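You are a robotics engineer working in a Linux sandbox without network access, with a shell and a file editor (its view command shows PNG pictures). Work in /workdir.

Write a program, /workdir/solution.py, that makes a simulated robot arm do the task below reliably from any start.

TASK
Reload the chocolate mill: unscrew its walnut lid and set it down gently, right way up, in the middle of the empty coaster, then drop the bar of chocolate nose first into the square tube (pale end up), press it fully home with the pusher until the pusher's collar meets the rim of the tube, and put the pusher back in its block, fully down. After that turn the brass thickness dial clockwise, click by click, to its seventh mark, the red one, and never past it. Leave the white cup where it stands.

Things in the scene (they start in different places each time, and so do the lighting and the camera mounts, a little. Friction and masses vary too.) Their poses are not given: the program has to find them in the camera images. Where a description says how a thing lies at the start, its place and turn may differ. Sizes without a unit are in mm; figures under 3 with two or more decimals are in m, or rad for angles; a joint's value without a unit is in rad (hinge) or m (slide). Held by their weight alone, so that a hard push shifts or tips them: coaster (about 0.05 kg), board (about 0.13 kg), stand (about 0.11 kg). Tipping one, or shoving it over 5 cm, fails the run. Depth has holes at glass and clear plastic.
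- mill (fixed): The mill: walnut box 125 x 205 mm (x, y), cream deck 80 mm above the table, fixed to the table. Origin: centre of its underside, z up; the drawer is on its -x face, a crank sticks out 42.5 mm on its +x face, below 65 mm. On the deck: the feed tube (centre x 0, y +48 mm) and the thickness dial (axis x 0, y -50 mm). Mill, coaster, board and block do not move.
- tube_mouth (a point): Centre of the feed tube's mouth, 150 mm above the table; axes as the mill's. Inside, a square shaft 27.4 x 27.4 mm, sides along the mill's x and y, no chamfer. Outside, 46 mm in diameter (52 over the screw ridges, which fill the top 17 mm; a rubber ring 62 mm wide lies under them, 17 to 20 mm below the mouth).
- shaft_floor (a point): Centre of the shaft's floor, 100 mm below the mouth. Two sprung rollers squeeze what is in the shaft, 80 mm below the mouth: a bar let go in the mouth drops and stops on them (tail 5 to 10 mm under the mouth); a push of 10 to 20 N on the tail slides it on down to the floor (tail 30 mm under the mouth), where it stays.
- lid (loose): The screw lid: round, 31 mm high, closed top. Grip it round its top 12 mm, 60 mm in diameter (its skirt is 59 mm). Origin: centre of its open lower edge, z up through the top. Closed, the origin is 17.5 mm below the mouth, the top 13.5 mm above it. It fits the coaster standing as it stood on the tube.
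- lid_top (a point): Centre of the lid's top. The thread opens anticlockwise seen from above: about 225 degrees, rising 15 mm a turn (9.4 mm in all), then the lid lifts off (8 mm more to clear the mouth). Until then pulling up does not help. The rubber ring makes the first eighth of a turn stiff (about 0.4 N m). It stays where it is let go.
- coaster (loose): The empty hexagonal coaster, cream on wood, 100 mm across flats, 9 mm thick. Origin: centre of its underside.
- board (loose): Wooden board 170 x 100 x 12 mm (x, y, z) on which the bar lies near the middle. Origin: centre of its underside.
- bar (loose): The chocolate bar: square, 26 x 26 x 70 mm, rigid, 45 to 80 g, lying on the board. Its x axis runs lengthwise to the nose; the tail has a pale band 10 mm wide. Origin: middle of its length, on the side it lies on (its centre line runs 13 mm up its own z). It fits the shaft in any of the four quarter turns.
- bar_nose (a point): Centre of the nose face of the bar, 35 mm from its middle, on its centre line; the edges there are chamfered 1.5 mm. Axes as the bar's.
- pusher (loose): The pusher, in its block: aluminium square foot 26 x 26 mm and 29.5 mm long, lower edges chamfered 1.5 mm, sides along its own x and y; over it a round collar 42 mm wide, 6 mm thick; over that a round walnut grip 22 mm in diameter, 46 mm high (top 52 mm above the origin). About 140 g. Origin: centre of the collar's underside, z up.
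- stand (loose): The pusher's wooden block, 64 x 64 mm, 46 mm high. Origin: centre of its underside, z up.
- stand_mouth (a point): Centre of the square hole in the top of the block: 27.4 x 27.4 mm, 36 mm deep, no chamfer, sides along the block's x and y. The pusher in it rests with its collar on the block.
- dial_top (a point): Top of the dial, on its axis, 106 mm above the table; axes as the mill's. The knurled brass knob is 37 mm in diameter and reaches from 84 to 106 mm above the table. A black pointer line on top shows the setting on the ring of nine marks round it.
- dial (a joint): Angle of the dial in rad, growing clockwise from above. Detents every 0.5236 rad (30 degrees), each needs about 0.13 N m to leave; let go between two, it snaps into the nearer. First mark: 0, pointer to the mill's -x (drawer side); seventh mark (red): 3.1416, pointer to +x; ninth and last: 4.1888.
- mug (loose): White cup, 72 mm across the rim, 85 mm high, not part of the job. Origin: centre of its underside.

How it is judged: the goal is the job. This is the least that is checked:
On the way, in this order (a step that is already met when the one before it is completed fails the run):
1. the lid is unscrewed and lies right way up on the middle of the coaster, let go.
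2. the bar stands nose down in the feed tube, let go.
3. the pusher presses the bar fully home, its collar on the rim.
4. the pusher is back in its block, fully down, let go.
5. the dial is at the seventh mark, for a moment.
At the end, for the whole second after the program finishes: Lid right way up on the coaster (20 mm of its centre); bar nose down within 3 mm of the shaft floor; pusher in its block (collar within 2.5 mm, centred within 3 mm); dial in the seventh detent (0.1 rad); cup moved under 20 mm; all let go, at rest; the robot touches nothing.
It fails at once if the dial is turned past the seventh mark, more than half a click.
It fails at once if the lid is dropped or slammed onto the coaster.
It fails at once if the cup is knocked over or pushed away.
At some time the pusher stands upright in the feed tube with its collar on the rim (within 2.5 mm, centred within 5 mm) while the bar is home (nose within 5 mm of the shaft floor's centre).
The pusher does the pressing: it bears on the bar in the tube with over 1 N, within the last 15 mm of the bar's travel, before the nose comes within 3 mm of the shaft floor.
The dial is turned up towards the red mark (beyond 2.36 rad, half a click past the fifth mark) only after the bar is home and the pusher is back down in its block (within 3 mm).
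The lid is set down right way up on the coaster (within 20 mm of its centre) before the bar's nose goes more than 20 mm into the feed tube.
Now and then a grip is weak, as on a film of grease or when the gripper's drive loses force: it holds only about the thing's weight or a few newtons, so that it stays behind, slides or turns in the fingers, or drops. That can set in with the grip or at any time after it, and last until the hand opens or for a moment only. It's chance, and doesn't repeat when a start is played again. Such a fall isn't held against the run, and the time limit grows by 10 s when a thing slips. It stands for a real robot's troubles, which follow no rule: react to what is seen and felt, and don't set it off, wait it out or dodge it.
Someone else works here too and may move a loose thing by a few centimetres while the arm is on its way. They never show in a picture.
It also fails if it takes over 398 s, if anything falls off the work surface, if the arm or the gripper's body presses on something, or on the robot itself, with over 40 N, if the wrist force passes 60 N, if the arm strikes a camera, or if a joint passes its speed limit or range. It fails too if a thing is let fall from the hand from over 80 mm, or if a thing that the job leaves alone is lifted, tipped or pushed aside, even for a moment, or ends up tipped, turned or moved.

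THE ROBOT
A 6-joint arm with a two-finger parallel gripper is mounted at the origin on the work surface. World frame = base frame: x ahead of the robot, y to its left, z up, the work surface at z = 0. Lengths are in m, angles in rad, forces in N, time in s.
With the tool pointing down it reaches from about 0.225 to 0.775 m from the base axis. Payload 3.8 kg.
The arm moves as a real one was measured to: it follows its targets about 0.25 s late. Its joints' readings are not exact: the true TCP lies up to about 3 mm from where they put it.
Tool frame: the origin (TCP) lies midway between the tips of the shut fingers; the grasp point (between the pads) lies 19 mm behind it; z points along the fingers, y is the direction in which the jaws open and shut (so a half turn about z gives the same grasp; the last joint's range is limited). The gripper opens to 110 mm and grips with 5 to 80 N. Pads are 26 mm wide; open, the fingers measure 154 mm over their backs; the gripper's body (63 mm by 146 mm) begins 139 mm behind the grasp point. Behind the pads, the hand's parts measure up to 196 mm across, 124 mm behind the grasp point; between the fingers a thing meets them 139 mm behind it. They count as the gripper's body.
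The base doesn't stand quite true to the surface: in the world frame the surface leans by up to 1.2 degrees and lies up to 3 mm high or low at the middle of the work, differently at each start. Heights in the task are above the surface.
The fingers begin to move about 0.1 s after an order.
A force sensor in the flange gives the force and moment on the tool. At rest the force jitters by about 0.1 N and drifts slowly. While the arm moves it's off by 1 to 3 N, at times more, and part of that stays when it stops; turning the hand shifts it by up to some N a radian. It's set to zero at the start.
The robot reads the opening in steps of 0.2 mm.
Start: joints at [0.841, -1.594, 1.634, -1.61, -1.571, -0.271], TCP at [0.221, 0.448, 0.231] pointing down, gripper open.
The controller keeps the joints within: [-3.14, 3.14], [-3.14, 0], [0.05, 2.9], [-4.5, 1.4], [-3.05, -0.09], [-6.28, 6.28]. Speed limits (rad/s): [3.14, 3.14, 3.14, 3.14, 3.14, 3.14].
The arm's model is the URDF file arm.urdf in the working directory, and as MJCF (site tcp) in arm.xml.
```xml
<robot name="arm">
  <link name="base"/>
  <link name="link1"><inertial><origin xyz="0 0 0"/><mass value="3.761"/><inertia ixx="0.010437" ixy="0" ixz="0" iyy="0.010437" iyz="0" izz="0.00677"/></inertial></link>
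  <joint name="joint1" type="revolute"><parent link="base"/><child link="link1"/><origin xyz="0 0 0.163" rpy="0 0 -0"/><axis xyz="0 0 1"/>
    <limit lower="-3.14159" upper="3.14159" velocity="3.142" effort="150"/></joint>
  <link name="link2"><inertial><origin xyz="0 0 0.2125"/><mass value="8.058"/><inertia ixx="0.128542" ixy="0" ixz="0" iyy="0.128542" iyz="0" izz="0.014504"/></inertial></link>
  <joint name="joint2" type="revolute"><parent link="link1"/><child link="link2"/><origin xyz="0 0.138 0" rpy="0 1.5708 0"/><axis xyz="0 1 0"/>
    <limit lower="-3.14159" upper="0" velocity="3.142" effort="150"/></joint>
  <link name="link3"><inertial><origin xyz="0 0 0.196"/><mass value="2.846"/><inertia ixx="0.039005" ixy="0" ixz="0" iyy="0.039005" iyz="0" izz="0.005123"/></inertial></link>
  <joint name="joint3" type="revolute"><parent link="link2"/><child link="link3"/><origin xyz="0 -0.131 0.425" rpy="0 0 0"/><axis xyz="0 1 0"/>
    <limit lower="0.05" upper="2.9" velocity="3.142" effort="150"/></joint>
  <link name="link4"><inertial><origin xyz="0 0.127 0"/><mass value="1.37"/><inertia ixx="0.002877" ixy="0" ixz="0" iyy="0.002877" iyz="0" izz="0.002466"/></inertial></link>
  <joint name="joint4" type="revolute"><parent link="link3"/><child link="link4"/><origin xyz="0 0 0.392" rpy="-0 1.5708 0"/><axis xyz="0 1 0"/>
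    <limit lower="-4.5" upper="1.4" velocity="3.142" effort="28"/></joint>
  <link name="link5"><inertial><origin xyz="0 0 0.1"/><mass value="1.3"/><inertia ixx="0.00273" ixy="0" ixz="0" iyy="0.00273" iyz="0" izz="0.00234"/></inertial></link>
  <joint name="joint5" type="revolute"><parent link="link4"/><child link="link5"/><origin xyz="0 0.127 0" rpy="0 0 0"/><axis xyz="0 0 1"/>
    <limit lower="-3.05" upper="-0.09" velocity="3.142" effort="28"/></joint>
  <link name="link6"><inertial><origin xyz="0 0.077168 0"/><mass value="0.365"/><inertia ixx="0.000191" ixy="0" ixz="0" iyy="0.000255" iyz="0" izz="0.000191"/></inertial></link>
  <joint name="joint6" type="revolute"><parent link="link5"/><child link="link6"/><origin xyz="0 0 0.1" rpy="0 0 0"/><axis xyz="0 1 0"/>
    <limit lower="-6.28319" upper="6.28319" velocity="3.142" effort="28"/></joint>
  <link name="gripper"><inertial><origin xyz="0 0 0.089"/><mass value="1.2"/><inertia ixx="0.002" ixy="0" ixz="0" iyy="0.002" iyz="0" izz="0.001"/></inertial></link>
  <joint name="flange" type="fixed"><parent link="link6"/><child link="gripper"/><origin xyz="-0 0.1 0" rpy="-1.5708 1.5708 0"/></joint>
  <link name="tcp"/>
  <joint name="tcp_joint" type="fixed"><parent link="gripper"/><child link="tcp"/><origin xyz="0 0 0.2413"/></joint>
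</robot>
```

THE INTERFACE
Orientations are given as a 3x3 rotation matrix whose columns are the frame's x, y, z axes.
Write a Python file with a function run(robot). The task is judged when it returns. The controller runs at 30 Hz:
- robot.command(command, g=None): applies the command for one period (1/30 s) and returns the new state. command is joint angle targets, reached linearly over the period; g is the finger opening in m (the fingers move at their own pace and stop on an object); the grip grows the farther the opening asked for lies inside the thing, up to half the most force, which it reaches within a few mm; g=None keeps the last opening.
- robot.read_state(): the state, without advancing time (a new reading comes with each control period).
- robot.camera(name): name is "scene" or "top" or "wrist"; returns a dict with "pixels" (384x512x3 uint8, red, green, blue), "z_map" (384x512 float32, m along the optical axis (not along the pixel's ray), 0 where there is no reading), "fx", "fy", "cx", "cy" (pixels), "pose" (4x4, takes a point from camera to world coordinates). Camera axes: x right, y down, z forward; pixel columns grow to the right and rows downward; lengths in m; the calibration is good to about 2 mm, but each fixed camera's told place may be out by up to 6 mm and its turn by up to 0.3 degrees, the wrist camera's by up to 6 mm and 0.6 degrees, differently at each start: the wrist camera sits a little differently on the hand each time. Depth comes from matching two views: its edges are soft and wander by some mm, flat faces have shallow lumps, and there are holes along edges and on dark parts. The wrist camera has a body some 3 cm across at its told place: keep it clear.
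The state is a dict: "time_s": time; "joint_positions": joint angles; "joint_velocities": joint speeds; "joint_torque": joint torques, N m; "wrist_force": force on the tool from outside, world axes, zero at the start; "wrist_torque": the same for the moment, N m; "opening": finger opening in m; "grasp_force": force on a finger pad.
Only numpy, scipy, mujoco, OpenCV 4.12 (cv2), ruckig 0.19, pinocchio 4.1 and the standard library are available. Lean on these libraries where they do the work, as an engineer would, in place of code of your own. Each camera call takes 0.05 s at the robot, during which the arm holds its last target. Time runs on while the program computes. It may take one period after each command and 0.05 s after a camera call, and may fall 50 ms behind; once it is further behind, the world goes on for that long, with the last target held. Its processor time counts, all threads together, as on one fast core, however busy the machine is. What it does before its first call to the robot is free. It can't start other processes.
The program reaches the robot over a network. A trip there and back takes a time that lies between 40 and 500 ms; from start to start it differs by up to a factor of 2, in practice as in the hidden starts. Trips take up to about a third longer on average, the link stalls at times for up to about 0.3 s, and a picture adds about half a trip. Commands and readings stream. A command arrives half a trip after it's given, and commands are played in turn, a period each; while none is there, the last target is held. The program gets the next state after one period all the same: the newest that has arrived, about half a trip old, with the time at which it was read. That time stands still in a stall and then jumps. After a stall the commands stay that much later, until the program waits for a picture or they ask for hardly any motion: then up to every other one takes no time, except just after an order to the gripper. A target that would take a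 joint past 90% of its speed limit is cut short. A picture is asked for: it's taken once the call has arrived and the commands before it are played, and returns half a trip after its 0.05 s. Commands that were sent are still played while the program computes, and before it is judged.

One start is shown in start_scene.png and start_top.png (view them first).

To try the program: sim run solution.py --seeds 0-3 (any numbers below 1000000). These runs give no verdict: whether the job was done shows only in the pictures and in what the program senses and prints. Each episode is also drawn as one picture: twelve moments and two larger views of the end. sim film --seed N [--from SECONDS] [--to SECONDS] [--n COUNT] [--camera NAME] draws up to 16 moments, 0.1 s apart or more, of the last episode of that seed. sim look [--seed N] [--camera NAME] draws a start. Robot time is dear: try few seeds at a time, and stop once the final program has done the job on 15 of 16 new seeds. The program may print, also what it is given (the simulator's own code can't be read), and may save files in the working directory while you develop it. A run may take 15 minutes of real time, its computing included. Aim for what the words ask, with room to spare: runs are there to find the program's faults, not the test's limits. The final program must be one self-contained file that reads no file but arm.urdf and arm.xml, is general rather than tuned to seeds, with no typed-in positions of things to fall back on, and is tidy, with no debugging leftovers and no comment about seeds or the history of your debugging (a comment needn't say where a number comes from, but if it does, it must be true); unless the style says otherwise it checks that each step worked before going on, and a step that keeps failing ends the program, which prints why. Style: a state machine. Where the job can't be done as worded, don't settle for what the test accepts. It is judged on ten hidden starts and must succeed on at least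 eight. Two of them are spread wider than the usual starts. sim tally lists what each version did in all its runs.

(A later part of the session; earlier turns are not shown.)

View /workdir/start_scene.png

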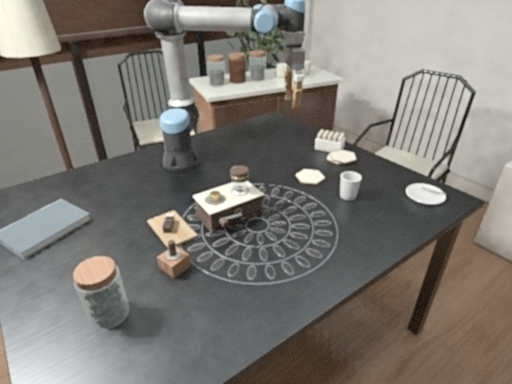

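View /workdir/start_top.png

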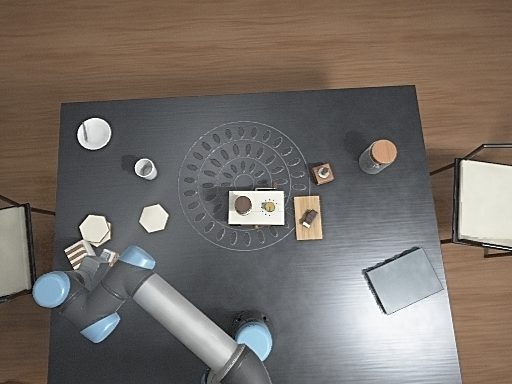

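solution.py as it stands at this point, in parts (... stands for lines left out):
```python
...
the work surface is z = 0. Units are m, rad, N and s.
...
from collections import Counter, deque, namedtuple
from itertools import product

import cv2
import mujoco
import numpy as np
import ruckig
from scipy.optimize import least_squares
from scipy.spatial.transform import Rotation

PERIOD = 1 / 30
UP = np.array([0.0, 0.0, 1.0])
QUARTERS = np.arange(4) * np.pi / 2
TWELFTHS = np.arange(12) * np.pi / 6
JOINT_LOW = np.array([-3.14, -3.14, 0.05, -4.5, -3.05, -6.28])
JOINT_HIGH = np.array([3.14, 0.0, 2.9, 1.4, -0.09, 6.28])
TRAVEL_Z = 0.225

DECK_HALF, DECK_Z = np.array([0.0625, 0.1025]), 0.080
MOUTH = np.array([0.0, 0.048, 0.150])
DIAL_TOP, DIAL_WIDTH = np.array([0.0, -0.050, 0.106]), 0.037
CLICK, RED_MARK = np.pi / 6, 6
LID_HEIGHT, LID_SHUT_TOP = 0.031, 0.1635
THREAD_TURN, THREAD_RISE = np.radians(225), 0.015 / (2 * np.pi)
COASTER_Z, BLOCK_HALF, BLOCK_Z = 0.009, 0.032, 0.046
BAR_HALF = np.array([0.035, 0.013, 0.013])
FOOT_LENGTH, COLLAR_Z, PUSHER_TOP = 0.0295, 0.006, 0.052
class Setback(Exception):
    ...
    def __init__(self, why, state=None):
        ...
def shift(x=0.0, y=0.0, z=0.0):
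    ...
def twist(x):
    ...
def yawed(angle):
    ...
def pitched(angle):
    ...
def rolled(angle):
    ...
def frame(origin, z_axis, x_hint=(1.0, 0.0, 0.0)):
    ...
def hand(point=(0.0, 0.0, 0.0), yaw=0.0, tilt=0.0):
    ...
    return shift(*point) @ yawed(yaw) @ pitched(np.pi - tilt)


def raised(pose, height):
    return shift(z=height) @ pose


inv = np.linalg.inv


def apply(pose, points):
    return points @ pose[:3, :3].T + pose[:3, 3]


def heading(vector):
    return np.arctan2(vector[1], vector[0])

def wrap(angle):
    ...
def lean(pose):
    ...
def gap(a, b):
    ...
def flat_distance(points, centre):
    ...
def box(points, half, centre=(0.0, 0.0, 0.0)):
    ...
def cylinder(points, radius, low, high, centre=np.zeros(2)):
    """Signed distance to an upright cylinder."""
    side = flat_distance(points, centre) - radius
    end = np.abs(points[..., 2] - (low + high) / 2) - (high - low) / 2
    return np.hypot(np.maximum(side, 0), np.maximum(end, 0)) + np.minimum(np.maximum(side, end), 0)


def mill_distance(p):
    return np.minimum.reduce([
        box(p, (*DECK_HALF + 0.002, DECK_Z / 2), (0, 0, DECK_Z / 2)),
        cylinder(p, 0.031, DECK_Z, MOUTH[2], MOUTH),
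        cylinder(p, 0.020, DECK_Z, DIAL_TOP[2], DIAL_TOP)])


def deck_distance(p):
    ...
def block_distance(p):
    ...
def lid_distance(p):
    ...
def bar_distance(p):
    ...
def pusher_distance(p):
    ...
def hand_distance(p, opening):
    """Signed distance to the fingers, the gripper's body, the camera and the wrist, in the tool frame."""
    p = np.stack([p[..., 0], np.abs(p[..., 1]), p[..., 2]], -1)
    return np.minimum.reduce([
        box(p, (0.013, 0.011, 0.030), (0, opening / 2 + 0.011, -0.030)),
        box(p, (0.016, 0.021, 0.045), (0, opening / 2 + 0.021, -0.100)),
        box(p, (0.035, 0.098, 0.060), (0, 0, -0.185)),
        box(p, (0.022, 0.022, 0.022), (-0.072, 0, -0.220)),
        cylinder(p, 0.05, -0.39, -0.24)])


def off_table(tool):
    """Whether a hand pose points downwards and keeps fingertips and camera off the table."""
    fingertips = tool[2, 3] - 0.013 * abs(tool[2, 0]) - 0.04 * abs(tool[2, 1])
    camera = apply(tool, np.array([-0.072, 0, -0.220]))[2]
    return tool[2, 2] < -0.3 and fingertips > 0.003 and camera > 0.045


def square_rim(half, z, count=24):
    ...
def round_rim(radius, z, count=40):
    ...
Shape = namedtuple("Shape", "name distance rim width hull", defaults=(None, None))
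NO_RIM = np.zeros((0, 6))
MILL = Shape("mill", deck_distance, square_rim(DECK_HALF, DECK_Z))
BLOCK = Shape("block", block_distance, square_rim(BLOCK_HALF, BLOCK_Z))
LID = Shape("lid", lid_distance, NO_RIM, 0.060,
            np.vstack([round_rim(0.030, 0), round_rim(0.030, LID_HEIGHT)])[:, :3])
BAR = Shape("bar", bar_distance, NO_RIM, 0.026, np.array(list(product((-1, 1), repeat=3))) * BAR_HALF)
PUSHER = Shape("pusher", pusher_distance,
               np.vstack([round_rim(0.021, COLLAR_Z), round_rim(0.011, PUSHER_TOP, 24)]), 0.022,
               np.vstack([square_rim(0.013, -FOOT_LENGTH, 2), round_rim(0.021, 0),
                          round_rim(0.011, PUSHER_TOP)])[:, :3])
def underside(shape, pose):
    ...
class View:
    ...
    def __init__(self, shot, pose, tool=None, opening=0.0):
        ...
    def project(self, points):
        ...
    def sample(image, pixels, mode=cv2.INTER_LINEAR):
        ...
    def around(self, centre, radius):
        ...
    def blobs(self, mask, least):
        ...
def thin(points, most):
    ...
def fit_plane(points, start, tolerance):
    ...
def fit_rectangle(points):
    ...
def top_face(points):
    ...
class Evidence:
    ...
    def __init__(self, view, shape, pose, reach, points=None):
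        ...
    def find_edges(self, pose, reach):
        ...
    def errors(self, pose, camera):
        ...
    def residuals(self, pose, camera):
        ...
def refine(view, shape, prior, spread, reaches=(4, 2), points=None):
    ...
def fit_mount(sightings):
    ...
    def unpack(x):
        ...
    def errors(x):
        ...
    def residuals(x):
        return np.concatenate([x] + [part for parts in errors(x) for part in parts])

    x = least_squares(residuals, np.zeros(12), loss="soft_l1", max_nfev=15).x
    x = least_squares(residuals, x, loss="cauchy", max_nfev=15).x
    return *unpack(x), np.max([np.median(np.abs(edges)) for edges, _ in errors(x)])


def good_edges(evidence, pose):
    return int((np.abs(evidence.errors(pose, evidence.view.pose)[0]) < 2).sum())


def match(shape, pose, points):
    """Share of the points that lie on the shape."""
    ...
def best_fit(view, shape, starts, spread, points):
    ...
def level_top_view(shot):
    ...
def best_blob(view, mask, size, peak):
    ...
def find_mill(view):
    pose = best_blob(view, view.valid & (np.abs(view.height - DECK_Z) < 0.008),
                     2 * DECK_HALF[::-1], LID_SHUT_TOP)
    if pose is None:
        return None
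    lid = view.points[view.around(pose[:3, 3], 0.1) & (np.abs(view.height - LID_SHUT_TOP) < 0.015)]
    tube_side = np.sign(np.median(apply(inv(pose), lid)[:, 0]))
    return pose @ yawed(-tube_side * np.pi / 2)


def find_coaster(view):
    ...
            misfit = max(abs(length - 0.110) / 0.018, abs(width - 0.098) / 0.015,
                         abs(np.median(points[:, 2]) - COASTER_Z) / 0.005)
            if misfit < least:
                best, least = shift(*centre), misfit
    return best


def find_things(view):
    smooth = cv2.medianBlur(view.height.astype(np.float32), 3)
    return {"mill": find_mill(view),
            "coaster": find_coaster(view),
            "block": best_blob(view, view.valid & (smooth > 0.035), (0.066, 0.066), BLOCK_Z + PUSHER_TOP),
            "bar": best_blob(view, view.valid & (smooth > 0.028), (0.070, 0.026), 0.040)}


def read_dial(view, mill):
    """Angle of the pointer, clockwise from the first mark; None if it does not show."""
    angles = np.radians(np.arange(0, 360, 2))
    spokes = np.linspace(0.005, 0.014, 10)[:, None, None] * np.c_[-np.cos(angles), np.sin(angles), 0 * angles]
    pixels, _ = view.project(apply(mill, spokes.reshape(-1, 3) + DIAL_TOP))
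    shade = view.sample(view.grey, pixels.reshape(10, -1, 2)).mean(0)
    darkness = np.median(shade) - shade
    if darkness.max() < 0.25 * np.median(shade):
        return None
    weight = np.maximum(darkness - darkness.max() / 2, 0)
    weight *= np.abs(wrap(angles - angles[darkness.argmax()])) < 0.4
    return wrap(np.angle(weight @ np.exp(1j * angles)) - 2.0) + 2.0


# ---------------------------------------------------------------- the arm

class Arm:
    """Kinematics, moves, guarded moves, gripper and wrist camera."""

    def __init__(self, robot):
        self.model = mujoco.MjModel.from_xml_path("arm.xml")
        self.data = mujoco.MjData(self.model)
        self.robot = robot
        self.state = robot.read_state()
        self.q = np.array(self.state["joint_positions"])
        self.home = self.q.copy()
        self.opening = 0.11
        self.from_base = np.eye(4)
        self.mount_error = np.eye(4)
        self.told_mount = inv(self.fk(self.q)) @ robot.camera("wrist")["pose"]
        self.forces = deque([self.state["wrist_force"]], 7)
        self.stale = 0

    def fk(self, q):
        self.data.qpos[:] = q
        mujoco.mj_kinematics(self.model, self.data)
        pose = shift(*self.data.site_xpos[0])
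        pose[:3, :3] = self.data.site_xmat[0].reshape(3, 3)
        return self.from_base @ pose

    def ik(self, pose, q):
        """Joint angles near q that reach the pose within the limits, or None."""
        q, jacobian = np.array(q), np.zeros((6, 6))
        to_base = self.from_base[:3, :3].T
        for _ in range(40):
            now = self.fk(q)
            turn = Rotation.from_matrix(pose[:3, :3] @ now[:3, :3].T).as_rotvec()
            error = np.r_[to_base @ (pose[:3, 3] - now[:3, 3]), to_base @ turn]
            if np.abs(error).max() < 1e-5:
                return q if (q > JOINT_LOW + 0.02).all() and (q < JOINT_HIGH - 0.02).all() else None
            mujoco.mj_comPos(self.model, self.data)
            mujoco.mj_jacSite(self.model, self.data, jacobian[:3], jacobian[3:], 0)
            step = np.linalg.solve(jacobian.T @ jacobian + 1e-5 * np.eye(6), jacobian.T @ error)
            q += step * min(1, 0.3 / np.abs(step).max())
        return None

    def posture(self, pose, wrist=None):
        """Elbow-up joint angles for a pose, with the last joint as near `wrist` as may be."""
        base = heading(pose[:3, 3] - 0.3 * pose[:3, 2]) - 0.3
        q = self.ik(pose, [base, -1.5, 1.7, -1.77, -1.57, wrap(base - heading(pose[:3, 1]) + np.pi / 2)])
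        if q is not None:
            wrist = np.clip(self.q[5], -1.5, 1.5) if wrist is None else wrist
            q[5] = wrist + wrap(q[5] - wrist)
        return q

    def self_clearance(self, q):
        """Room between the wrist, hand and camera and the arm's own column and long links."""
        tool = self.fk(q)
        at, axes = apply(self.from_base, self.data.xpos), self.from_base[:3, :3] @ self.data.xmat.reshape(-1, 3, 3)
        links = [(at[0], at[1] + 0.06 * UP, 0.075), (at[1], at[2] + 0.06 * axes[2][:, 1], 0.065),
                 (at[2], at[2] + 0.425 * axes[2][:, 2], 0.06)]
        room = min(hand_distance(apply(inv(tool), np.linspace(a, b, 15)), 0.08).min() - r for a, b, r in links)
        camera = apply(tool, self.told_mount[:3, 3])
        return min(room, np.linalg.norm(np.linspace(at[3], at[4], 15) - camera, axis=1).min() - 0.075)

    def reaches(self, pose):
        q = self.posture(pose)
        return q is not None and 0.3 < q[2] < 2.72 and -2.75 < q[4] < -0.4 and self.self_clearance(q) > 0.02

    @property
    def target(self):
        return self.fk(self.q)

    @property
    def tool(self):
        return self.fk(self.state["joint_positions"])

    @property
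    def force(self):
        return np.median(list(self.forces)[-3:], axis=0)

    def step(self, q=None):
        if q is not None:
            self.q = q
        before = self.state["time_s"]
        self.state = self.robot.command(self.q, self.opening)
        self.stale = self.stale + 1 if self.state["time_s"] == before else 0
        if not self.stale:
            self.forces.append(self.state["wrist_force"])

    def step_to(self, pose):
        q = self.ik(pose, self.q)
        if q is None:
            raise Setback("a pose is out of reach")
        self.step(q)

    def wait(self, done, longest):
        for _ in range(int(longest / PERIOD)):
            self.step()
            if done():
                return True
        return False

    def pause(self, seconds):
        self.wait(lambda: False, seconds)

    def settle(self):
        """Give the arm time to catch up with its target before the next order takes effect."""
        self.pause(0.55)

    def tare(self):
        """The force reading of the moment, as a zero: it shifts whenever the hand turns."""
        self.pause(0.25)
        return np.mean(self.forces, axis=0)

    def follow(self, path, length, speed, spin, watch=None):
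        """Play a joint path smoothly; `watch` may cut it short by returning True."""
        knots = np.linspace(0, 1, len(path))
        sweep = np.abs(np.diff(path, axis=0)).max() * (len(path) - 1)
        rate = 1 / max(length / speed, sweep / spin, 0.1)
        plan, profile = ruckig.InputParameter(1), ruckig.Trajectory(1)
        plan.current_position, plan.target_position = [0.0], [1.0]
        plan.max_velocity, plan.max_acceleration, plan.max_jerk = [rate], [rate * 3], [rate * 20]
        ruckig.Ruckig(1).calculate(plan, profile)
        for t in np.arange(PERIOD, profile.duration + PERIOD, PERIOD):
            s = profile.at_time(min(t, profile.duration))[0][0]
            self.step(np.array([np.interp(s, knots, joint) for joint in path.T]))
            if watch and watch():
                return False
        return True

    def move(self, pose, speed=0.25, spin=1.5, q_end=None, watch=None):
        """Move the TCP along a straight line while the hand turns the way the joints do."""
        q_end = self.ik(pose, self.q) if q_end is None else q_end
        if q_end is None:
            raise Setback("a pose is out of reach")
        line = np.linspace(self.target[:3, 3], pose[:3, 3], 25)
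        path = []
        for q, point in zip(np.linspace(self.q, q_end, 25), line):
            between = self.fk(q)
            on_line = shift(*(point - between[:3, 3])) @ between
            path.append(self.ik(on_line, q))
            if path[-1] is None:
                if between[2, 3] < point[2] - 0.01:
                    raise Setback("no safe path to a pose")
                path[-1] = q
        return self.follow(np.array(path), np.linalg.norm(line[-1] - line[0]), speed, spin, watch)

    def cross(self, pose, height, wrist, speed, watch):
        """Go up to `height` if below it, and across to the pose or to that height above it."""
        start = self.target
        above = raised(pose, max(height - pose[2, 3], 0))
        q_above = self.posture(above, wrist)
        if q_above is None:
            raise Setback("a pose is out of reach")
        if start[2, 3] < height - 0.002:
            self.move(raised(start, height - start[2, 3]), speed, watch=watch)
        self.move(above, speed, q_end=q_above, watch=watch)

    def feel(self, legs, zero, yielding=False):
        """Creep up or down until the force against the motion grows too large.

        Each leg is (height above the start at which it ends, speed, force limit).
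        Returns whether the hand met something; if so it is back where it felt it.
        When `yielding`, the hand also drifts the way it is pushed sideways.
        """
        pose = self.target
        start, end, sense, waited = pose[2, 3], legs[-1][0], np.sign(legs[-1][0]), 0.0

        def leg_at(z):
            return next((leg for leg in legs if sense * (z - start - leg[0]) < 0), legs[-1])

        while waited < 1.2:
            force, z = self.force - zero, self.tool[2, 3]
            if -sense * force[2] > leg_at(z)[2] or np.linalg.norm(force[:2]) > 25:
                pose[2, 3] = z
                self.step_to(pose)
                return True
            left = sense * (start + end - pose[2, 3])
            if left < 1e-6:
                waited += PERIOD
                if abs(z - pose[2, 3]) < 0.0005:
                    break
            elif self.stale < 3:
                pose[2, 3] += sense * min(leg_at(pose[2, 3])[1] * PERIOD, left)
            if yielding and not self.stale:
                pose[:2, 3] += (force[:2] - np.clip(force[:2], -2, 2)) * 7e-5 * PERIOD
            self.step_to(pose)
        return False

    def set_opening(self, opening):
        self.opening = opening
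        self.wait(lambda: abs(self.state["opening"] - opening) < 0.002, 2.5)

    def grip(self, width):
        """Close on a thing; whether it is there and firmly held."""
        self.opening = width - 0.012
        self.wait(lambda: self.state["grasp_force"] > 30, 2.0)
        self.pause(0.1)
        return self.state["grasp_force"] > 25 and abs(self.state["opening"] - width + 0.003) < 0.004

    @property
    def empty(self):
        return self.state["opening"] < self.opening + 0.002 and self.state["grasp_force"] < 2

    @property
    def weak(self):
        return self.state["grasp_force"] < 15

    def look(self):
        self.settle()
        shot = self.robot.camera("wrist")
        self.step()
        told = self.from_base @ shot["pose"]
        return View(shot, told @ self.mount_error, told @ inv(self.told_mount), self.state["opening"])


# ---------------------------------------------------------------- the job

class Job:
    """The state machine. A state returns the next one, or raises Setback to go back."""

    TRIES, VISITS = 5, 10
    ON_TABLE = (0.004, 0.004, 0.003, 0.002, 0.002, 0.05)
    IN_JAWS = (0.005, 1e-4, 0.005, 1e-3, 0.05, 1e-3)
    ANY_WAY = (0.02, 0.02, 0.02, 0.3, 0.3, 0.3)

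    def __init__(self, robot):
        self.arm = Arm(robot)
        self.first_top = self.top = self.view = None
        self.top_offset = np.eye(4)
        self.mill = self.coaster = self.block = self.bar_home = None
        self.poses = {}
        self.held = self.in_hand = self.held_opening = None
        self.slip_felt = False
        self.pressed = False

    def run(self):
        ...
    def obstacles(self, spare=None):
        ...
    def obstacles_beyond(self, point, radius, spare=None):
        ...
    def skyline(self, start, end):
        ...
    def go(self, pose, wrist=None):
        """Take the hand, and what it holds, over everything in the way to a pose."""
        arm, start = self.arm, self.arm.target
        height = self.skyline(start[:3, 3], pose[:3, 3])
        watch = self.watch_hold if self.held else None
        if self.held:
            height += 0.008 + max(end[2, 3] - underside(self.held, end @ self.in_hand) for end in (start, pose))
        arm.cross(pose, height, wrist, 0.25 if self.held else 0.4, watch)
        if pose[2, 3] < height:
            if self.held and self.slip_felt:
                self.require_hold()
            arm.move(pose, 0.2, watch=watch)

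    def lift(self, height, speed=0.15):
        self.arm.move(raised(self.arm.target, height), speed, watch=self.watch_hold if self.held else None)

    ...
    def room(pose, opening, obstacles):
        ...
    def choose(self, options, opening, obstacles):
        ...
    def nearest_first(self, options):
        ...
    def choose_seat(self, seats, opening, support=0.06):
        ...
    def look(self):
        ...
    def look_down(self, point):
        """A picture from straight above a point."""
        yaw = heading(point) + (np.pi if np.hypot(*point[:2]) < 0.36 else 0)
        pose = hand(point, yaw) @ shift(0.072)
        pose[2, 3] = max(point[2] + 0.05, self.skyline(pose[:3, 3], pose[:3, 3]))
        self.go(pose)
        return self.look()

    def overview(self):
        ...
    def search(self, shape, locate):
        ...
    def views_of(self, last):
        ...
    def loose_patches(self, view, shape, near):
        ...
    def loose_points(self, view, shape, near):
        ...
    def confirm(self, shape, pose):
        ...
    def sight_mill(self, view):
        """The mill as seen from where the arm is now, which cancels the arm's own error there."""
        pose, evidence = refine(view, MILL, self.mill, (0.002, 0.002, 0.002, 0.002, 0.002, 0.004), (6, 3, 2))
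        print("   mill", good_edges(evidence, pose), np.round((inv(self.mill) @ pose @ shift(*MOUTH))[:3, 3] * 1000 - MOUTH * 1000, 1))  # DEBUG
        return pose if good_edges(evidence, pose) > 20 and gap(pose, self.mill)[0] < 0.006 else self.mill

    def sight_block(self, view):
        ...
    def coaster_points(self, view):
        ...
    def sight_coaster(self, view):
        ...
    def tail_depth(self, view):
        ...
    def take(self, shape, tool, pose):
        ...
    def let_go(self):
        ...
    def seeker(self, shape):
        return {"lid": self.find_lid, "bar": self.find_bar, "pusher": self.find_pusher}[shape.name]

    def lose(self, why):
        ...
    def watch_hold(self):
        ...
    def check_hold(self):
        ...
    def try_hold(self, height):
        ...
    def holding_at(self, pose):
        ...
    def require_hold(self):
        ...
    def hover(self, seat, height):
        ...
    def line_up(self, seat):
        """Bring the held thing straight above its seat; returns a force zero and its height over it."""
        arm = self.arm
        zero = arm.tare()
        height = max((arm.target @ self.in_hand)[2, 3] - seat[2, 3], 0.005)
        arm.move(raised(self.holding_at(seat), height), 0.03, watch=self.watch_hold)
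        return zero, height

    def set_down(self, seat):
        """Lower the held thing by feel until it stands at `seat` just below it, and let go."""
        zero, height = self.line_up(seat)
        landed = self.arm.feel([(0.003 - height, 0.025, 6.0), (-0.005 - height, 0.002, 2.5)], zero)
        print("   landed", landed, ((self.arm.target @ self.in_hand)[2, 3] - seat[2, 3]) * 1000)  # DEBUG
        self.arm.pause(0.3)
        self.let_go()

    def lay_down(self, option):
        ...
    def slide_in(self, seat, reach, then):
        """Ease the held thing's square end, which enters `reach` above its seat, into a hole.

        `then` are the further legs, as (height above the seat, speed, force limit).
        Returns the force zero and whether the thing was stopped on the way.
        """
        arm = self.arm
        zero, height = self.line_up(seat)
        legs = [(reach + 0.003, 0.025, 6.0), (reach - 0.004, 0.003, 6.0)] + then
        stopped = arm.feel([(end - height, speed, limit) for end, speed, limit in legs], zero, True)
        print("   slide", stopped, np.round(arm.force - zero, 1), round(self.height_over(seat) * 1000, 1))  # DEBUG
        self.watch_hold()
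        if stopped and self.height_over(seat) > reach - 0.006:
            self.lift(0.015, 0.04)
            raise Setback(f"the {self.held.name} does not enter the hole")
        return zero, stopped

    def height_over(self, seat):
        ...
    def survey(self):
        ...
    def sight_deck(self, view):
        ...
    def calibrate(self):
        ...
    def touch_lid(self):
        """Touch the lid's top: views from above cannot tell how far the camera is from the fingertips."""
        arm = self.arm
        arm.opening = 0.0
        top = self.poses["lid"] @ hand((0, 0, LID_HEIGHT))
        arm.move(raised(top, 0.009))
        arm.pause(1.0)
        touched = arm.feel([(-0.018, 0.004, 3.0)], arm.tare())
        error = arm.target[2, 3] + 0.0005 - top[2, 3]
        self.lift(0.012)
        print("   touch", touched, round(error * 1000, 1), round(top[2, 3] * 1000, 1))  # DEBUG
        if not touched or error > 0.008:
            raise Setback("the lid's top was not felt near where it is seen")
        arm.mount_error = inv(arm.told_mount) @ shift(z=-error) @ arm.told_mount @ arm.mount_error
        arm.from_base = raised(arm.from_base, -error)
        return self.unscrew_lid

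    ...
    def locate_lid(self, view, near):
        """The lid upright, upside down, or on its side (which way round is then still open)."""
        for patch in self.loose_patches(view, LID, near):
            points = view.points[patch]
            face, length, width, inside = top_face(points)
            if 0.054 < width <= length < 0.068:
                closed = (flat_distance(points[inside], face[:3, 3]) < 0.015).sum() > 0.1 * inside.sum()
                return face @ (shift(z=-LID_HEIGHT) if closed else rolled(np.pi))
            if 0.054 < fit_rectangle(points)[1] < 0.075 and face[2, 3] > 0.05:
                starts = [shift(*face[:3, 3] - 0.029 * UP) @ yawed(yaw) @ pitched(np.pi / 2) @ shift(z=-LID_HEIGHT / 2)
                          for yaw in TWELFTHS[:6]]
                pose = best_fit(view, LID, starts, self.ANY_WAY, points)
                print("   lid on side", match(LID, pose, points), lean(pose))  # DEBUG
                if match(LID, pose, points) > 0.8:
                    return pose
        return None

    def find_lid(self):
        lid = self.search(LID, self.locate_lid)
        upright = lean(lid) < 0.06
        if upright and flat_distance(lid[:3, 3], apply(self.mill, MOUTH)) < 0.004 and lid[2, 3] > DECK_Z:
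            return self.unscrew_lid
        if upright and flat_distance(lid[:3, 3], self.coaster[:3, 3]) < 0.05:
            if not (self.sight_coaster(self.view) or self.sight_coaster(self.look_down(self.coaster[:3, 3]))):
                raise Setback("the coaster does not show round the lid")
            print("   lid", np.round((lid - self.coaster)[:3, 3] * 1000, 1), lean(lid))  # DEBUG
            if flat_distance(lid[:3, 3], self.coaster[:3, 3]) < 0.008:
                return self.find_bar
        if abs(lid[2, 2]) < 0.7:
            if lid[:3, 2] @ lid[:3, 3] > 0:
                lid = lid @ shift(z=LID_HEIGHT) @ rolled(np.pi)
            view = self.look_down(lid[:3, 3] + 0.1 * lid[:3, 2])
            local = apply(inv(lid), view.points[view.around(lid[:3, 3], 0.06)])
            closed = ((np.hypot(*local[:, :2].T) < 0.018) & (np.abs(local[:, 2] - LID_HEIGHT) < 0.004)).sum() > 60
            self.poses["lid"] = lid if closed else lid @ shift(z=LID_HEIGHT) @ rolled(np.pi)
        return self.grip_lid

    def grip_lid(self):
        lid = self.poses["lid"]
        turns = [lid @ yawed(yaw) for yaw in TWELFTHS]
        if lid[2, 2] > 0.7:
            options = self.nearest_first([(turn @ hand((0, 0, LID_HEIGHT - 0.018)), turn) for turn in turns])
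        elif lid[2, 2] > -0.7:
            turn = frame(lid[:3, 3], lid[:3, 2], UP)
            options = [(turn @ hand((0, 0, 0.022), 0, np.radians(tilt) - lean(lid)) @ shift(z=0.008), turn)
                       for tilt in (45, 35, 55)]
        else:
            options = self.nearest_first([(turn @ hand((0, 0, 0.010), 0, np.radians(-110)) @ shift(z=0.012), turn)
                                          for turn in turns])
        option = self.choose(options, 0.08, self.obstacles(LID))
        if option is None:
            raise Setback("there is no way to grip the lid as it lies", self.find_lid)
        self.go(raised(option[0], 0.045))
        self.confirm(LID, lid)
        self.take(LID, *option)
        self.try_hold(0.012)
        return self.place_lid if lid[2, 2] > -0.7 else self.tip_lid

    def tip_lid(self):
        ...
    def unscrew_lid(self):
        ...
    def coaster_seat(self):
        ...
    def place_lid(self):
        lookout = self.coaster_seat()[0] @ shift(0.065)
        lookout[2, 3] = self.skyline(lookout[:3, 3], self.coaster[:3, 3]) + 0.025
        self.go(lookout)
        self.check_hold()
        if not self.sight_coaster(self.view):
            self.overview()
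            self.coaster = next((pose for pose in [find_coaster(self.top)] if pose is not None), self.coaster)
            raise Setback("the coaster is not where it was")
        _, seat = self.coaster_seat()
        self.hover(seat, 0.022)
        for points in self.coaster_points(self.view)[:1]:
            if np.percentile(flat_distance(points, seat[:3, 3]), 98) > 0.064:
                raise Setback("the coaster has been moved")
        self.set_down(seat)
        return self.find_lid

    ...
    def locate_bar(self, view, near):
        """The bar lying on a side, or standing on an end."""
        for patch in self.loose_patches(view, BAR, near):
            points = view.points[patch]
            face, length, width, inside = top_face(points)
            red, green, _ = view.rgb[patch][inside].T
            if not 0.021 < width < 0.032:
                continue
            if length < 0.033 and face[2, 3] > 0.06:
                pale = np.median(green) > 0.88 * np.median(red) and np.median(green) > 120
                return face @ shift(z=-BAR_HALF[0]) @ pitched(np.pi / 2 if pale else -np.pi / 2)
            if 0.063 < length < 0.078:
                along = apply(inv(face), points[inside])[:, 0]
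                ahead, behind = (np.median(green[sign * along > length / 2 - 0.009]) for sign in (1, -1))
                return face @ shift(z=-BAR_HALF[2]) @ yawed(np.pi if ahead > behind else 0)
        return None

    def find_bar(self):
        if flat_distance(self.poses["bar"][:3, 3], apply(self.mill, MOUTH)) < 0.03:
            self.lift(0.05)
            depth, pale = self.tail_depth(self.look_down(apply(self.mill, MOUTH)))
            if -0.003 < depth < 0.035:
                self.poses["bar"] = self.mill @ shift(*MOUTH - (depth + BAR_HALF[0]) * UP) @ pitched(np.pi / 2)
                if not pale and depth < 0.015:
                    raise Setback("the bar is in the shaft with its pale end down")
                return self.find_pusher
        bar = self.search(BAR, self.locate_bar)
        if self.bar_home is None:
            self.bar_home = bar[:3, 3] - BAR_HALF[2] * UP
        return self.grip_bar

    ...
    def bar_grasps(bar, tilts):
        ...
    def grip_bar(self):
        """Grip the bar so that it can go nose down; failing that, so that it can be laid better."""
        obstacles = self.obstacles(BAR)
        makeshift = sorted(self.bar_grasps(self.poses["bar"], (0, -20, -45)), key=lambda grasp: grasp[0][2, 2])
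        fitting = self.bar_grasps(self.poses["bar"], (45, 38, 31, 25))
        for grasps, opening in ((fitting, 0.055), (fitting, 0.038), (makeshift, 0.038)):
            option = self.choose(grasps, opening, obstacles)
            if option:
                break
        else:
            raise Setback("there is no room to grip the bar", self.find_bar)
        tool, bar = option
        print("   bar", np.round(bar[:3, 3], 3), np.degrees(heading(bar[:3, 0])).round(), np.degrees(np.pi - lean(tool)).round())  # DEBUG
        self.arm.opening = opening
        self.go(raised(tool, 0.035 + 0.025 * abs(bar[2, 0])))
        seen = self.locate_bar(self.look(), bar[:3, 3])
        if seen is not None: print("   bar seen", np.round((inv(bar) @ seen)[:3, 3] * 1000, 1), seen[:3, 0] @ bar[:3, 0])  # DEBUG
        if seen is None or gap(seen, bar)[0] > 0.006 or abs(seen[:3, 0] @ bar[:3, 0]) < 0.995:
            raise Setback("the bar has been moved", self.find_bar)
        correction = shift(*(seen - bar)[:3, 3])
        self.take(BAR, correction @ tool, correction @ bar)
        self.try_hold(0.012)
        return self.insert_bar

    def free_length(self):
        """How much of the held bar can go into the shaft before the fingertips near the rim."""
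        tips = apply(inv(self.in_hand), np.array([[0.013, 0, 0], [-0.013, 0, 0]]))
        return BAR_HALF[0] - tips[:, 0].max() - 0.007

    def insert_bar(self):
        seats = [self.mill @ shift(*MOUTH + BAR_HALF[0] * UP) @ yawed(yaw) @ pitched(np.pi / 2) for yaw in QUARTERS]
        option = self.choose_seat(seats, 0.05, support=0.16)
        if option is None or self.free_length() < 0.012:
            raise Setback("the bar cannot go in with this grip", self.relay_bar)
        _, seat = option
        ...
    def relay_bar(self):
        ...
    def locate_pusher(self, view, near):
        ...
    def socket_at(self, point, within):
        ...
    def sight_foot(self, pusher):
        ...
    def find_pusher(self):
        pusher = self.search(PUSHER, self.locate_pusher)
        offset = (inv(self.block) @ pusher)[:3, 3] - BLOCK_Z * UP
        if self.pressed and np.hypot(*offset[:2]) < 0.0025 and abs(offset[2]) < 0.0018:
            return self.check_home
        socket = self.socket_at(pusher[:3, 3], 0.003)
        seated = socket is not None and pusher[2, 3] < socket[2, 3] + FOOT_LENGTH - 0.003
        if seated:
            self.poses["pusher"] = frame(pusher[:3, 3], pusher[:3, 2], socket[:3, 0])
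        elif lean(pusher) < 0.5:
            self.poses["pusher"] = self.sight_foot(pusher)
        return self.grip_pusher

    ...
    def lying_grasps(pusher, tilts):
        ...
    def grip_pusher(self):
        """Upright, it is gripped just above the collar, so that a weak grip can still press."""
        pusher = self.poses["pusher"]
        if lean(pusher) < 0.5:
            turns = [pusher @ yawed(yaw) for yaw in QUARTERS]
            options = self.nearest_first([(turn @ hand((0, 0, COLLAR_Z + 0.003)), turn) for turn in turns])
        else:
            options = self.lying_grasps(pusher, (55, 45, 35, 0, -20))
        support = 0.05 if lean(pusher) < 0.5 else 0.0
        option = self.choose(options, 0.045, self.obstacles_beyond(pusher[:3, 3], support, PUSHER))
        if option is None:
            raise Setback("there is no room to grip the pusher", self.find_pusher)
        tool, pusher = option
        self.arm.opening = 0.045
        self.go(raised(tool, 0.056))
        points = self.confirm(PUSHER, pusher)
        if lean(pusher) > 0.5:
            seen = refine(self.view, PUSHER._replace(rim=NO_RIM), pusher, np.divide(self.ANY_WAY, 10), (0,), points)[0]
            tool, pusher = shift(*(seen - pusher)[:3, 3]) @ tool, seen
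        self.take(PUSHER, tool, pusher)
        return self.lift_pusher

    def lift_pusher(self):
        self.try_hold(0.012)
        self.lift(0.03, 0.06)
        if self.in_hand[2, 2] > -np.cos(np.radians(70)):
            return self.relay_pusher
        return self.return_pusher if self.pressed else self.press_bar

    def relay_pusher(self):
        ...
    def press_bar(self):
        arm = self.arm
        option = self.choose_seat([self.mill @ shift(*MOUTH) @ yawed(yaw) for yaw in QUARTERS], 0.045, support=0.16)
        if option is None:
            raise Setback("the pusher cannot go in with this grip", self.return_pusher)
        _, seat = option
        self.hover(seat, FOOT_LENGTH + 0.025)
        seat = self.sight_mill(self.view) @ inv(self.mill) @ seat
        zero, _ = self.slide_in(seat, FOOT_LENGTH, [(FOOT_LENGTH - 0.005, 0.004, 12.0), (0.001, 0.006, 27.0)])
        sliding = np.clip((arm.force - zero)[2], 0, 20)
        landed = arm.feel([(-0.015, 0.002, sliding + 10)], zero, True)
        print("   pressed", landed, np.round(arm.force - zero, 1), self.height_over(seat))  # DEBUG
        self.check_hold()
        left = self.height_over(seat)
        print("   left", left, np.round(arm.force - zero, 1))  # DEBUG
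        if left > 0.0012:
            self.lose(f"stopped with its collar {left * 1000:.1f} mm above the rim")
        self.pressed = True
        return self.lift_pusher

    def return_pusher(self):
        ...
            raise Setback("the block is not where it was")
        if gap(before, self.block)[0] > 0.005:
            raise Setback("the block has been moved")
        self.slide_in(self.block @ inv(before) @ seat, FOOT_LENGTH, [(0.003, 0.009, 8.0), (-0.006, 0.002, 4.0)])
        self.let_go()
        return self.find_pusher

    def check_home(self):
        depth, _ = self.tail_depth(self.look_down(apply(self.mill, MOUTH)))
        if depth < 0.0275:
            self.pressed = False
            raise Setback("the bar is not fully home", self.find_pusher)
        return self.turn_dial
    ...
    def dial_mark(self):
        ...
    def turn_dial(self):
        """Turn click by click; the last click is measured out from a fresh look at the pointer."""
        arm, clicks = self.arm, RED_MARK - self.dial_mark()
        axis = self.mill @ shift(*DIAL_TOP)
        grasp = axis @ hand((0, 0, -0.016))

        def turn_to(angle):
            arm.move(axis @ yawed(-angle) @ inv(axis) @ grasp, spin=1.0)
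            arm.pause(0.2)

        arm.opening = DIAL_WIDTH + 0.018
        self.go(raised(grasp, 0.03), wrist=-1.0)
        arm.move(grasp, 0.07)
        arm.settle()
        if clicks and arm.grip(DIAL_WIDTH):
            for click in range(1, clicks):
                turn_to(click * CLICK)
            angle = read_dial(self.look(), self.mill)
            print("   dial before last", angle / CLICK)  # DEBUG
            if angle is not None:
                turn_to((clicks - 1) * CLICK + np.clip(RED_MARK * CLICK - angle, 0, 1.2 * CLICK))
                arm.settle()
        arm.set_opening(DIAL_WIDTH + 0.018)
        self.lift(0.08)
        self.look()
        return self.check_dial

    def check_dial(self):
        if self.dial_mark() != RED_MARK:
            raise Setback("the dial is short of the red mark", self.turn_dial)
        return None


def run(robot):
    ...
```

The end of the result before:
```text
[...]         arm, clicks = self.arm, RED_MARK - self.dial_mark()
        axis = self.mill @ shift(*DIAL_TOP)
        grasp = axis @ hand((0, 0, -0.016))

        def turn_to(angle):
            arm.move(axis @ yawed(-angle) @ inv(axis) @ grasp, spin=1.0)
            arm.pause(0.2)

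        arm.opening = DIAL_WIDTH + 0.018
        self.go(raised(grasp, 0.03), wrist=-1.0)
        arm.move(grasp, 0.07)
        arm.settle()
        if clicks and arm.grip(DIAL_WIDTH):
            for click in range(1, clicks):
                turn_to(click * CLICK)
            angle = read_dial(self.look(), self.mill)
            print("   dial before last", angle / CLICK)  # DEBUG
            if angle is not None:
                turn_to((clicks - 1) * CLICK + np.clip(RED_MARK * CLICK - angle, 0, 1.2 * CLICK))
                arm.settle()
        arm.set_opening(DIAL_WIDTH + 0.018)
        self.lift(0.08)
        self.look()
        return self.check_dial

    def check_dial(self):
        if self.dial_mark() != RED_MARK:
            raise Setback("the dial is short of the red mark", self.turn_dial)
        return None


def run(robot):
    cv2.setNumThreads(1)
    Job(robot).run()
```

```bash
cd /workdir; cp solution.py debug_version.py; python - <<'E'
exec(open('ed.py').read())
s=''.join(l for l in s.splitlines(True) if '# DEBUG' not in l)
rep('TRAVEL_Z = 0.225\n','TRAVEL_Z = 0.225\nCAMERA = np.array([-0.072, 0.0, -0.220])  # the wrist camera\'s rough place in the tool frame\n')
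rep('(0.022, 0.022, 0.022), (-0.072, 0, -0.220))','(0.022, 0.022, 0.022), CAMERA)')
rep('apply(tool, np.array([-0.072, 0, -0.220]))[2]','apply(tool, CAMERA)[2]')
rep('hand(point, yaw) @ shift(0.072)','hand(point, yaw) @ shift(-CAMERA[0])')
rep('apply(tool, self.told_mount[:3, 3])','apply(tool, CAMERA)')
rep('''inv = np.linalg.inv


def apply''','''def apply''')
rep('from scipy.optimize','from numpy.linalg import inv\nfrom scipy.optimize')
between('def find_things','def read_dial','''def find_things(view):
    """Rough poses from the top picture; None for what is not found."""
    mill, free = find_mill(view), view.valid
    if mill is not None:
        free = free & (mill_distance(apply(inv(mill), view.points)) > 0.008)
    smooth = cv2.medianBlur(view.height.astype(np.float32), 3)
    return {"mill": mill,
            "coaster": find_coaster(view),
            "block": best_blob(view, free & (smooth > 0.035), (0.066, 0.066), BLOCK_Z + PUSHER_TOP),
            "bar": best_blob(view, free & (smooth > 0.028), (0.070, 0.026), 0.040)}


def nose_is_paler(view, bar):
    """Whether the end taken for the bar's nose shows paler than the other, so that it is the tail."""
    near = view.around(bar[:3, 3], 0.045)
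    local, shade = apply(inv(bar), view.points[near]), view.grey[near]
    on_bar = (bar_distance(local) < 0.002) & (np.abs(local[:, 1]) < 0.010) & (local[:, 2] > -0.008)
    nose, tail = (shade[on_bar & (np.abs(local[:, 0] - end) < 0.004)] for end in (0.030, -0.030))
    return min(len(nose), len(tail)) > 10 and np.median(nose) > np.median(tail)


''')
between('            points = view.points[patch]\n            face, length, width, inside = top_face(points)\n            red, green','        return None\n\n    def find_bar','''            face, length, width, inside = top_face(view.points[patch])
            if not 0.021 < width < 0.032:
                continue
            if length < 0.033 and face[2, 3] > 0.06:
                _, green, blue = np.median(view.rgb[patch][inside], axis=0)
                tail_up = green > 1.1 * blue
                return face @ shift(z=-BAR_HALF[0]) @ pitched(np.pi / 2 if tail_up else -np.pi / 2)
            if 0.063 < length < 0.078:
                bar = face @ shift(z=-BAR_HALF[2])
                return bar @ yawed(np.pi) if nose_is_paler(view, bar) else bar
''')
rep('''        self.try_hold(0.012)
        return self.insert_bar''','''        self.try_hold(0.012)
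        if nose_is_paler(self.view, self.view.tool @ self.in_hand):
            self.in_hand = self.in_hand @ yawed(np.pi)
        return self.insert_bar''')
rep('''            self.coaster = next((pose for pose in [find_coaster(self.top)] if pose is not None), self.coaster)
''','''            coaster = find_coaster(self.top)
            if coaster is not None:
                self.coaster = coaster
''')
rep('        landed = self.arm.feel([(0.003','        self.arm.feel([(0.003')
rep('        landed = arm.feel([(-0.015','        arm.feel([(-0.015')
rep('        Returns the force zero and whether the thing was stopped on the way.\n','        Returns the force zero.\n')
rep('        return zero, stopped','        return zero')
rep('zero, _ = self.slide_in','zero = self.slide_in')
def doc(name,text):
    global s
    import re
    m=re.search(r'( *)def %s\(.*\):\n'%name,s); s=s[:m.end()]+m.group(1)+'    """'+text+'"""\n'+s[m.end():]
doc('survey','Find the things roughly in the top picture.')
doc('find_lid','See where the lid is: on the tube, well placed on the coaster, or to be picked up.')
doc('grip_lid','Pick up a loose lid, however it lies.')
doc('unscrew_lid','Turn the lid through what is left of its thread, rising with it, and see that it is free.')
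doc('place_lid','Look at the coaster on the way, and set the lid down in its middle.')
doc('find_bar','See where the bar is: in the shaft, or to be picked up.')
doc('insert_bar','Put the nose well into the shaft and let the bar drop onto the rollers.')
doc('find_pusher','See where the pusher is: back in its block after the pressing, or to be picked up.')
doc('lift_pusher','Draw the pusher out of its hole, or up from where it lies.')
doc('press_bar','Push the bar through the rollers until the collar is felt, and seen, on the rim.')
doc('return_pusher','Put the pusher fully down in its block.')
doc('check_home',"With the bar home, its tail lies as deep in the shaft as the pusher's foot is long.")
doc('check_dial','The job ends when the free pointer is seen at the red mark.')
doc('views_of','Pictures in which to seek a thing, each with the place it is aimed at, the cheapest first.')
doc('room','Distance from the hand to the obstacles, ignoring a few stray points.')
doc('watch_hold','Give up the held thing if the fingers have shut on nothing; note any lesser sign of a slip.')
doc('thin','At most `most` of the points, evenly picked.')
doc('good_edges','How many of the edge points agree with the pose.')
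doc('find_mill','The deck is a rectangle of known size and height; the lid marks its tube end.')
doc('reaches',"Whether a pose is in reach with room to spare from the joints' limits and the arm itself.")
rep('''    TRIES, VISITS = 5, 10
    ON_TABLE''','''    TRIES, VISITS = 5, 10  # setbacks in one state, and entries to it, before the job is given up
    # How far a fit may move a thing along and about its own x, y and z.
    ON_TABLE''')
rep('''        self.poses = {}
        self.held = self.in_hand = self.held_opening = None
''','''        self.poses = {}  # last known poses of the lid, the bar and the pusher
        self.held = self.in_hand = self.held_opening = None  # its shape, its pose in the tool frame
''')
rep('''        self.stale = 0
''','''        self.stale = 0  # periods since a new reading arrived
''')
rep('''    def mill_distance''','') if 0 else None
save()
E
awk 'length>120{print FILENAME": "FNR}' solution.py; python -m pyflakes solution.py 2>&1 | head -3; wc -l solution.py
python - <<'E'
exec(open('off.py').read())
for n in sorted(glob.glob('d/r223*.pkl')):
    ps,l=load(n);j=Job(R());f=find_things(level_top_view(ps[0])[1]);out=[all(v is not None for v in f.values())]
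    for p in ps[1:]:
        if p['name']!='wrist' or p['mill'] is None or not 44<p['t']<95: continue
        v=view(p,l);o=l[p['i']][2]['opening']
        if .021<o<.026: b=v.tool@p['in_hand'];out.append(('H',nose_is_paler(v,b),nose_is_paler(v,b@yawed(np.pi))))
        elif o>.05:
            j.mill,j.block=p['mill'],p['block'];j.poses={'lid':f['coaster'],'pusher':raised(j.block,.046)}
            b=j.locate_bar(v,f['bar'][:3,3])
            if b is not None:
                m=v.around(b[:3,3],.012)&(v.height>.03); c=np.median(v.rgb[m],0)
                out.append((round(np.degrees(heading(b[:3,0]))),bool(nose_is_paler(v,b@yawed(np.pi))),round(float(c[1]/c[2]),2)))
    print(str(out).replace('np.','').replace('_',''))
E
cat > t_survey.py <<'E'
exec(open('dev.py').read())
class TestJob(Job):
    def calibrate(self): print('S',[np.round(p[:2,3],2).tolist() for p in (self.mill,self.coaster,self.block,self.poses['bar'])],round(np.degrees(heading(self.mill[:3,0]))))
E
sim run t_survey.py --seeds 100-131 | grep -E "^ *S |cannot|Error|Giving"
```

```text
1540 solution.py
[True, (162, True, 1.04), (162, True, 1.03), ('H', False, True), ('H', False, True)]
[True, (-52, True, 1.02), (-51, True, 1.02), ('H', False, True), ('H', False, True)]
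[True, (-133, True, 1.08), (-133, True, 1.07), ('H', False, True), ('H', False, True)]
[True, (-70, True, 1.02), (-69, True, 1.02), ('H', False, True), ('H', False, True)]
[True, (-5, True, 1.04), (-5, True, 1.04), (-6, True, 1.03), (-5, True, 1.04), (-6, True, 1.03), (-6, True, 1.04), ('H', False, True), ('H', False, True)]
[True, (156, True, 1.01), (157, True, 1.01), ('H', False, True), ('H', False, True)]
[True, (164, True, 1.02), (164, True, 1.03), ('H', True, False), ('H', False, True)]
[True, (-31, True, 1.05), (-30, True, 1.05), ('H', False, True), ('H', False, True)]
    S [[0.49, 0.11], [0.6, 0.29], [0.62, -0.32], [0.46, -0.19]] -19
    S [[0.56, -0.11], [0.46, 0.17], [0.51, -0.35], [0.33, -0.31]] 3
    S [[0.54, 0.07], [0.5, 0.3], [0.55, -0.34], [0.44, -0.24]] -7
    S [[0.52, 0.11], [0.55, 0.31], [0.52, -0.33], [0.36, -0.36]] 15
    S [[0.49, 0.0], [0.57, 0.34], [0.68, -0.13], [0.54, -0.26]] -15
    S [[0.57, -0.02], [0.41, 0.33], [0.56, -0.28], [0.36, -0.37]] 0
    S [[0.54, 0.07], [0.56, 0.32], [0.64, -0.27], [0.45, -0.21]] -17
    S [[0.55, -0.1], [0.53, 0.22], [0.66, -0.28], [0.49, -0.36]] -14
    S [[0.43, 0.15], [0.62, 0.22], [0.62, -0.16], [0.47, -0.25]] 0
    S [[0.49, -0.1], [0.52, 0.19], [0.65, -0.29], [0.44, -0.34]] 9
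    S [[0.5, 0.06], [0.53, 0.31], [0.63, -0.11], [0.51, -0.33]] 1
    S [[0.43, -0.07], [0.53, 0.19], [0.53, -0.27], [0.36, -0.34]] -17
    S [[0.62, 0.09], [0.42, 0.2], [0.66, -0.13], [0.5, -0.27]] 14
    S [[0.52, -0.03], [0.35, 0.39], [0.66, -0.27], [0.44, -0.24]] -4
    S [[0.59, 0.06], [0.54, 0.27], [0.49, -0.26], [0.37, -0.41]] 11
    S [[0.59, 0.15], [0.4, 0.22], [0.54, -0.34], [0.46, -0.2]] 13
    S [[0.48, 0.09], [0.57, 0.38], [0.63, -0.22], [0.37, -0.37]] -15
    S [[0.52, 0.04], [0.58, 0.32], [0.63, -0.31], [0.46, -0.27]] -16
    S [[0.64, 0.08], [0.46, 0.38], [0.54, -0.13], [0.4, -0.35]] -10
    S [[0.53, 0.06], [0.44, 0.32], [0.69, -0.18], [0.52, -0.35]] -14
    S [[0.48, -0.12], [0.55, 0.35], [0.58, -0.37], [0.39, -0.37]] 6
    S [[0.48, -0.08], [0.49, 0.18], [0.63, -0.17], [0.44, -0.38]] -12
    S [[0.62, 0.09], [0.45, 0.29], [0.6, -0.24], [0.51, -0.4]] -13
    S [[0.48, -0.09], [0.47, 0.29], [0.53, -0.34], [0.35, -0.28]] 5
    S [[0.66, 0.06], [0.59, 0.25], [0.59, -0.18], [0.57, -0.34]] -12
    S [[0.44, 0.05], [0.4, 0.39], [0.65, -0.13], [0.53, -0.28]] -13
    S [[0.57, 0.01], [0.49, 0.18], [0.65, -0.19], [0.49, -0.37]] 19
    S [[0.47, -0.09], [0.46, 0.32], [0.59, -0.36], [0.42, -0.3]] 15
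    S [[0.45, 0.11], [0.53, 0.31], [0.69, -0.15], [0.53, -0.22]] -4
    S [[0.44, 0.1], [0.43, 0.35], [0.67, -0.12], [0.57, -0.32]] -10
    S [[0.62, 0.08], [0.56, 0.37], [0.51, -0.31], [0.54, -0.18]] 16
    S [[0.48, 0.07], [0.38, 0.32], [0.6, -0.26], [0.37, -0.37]] -15
```

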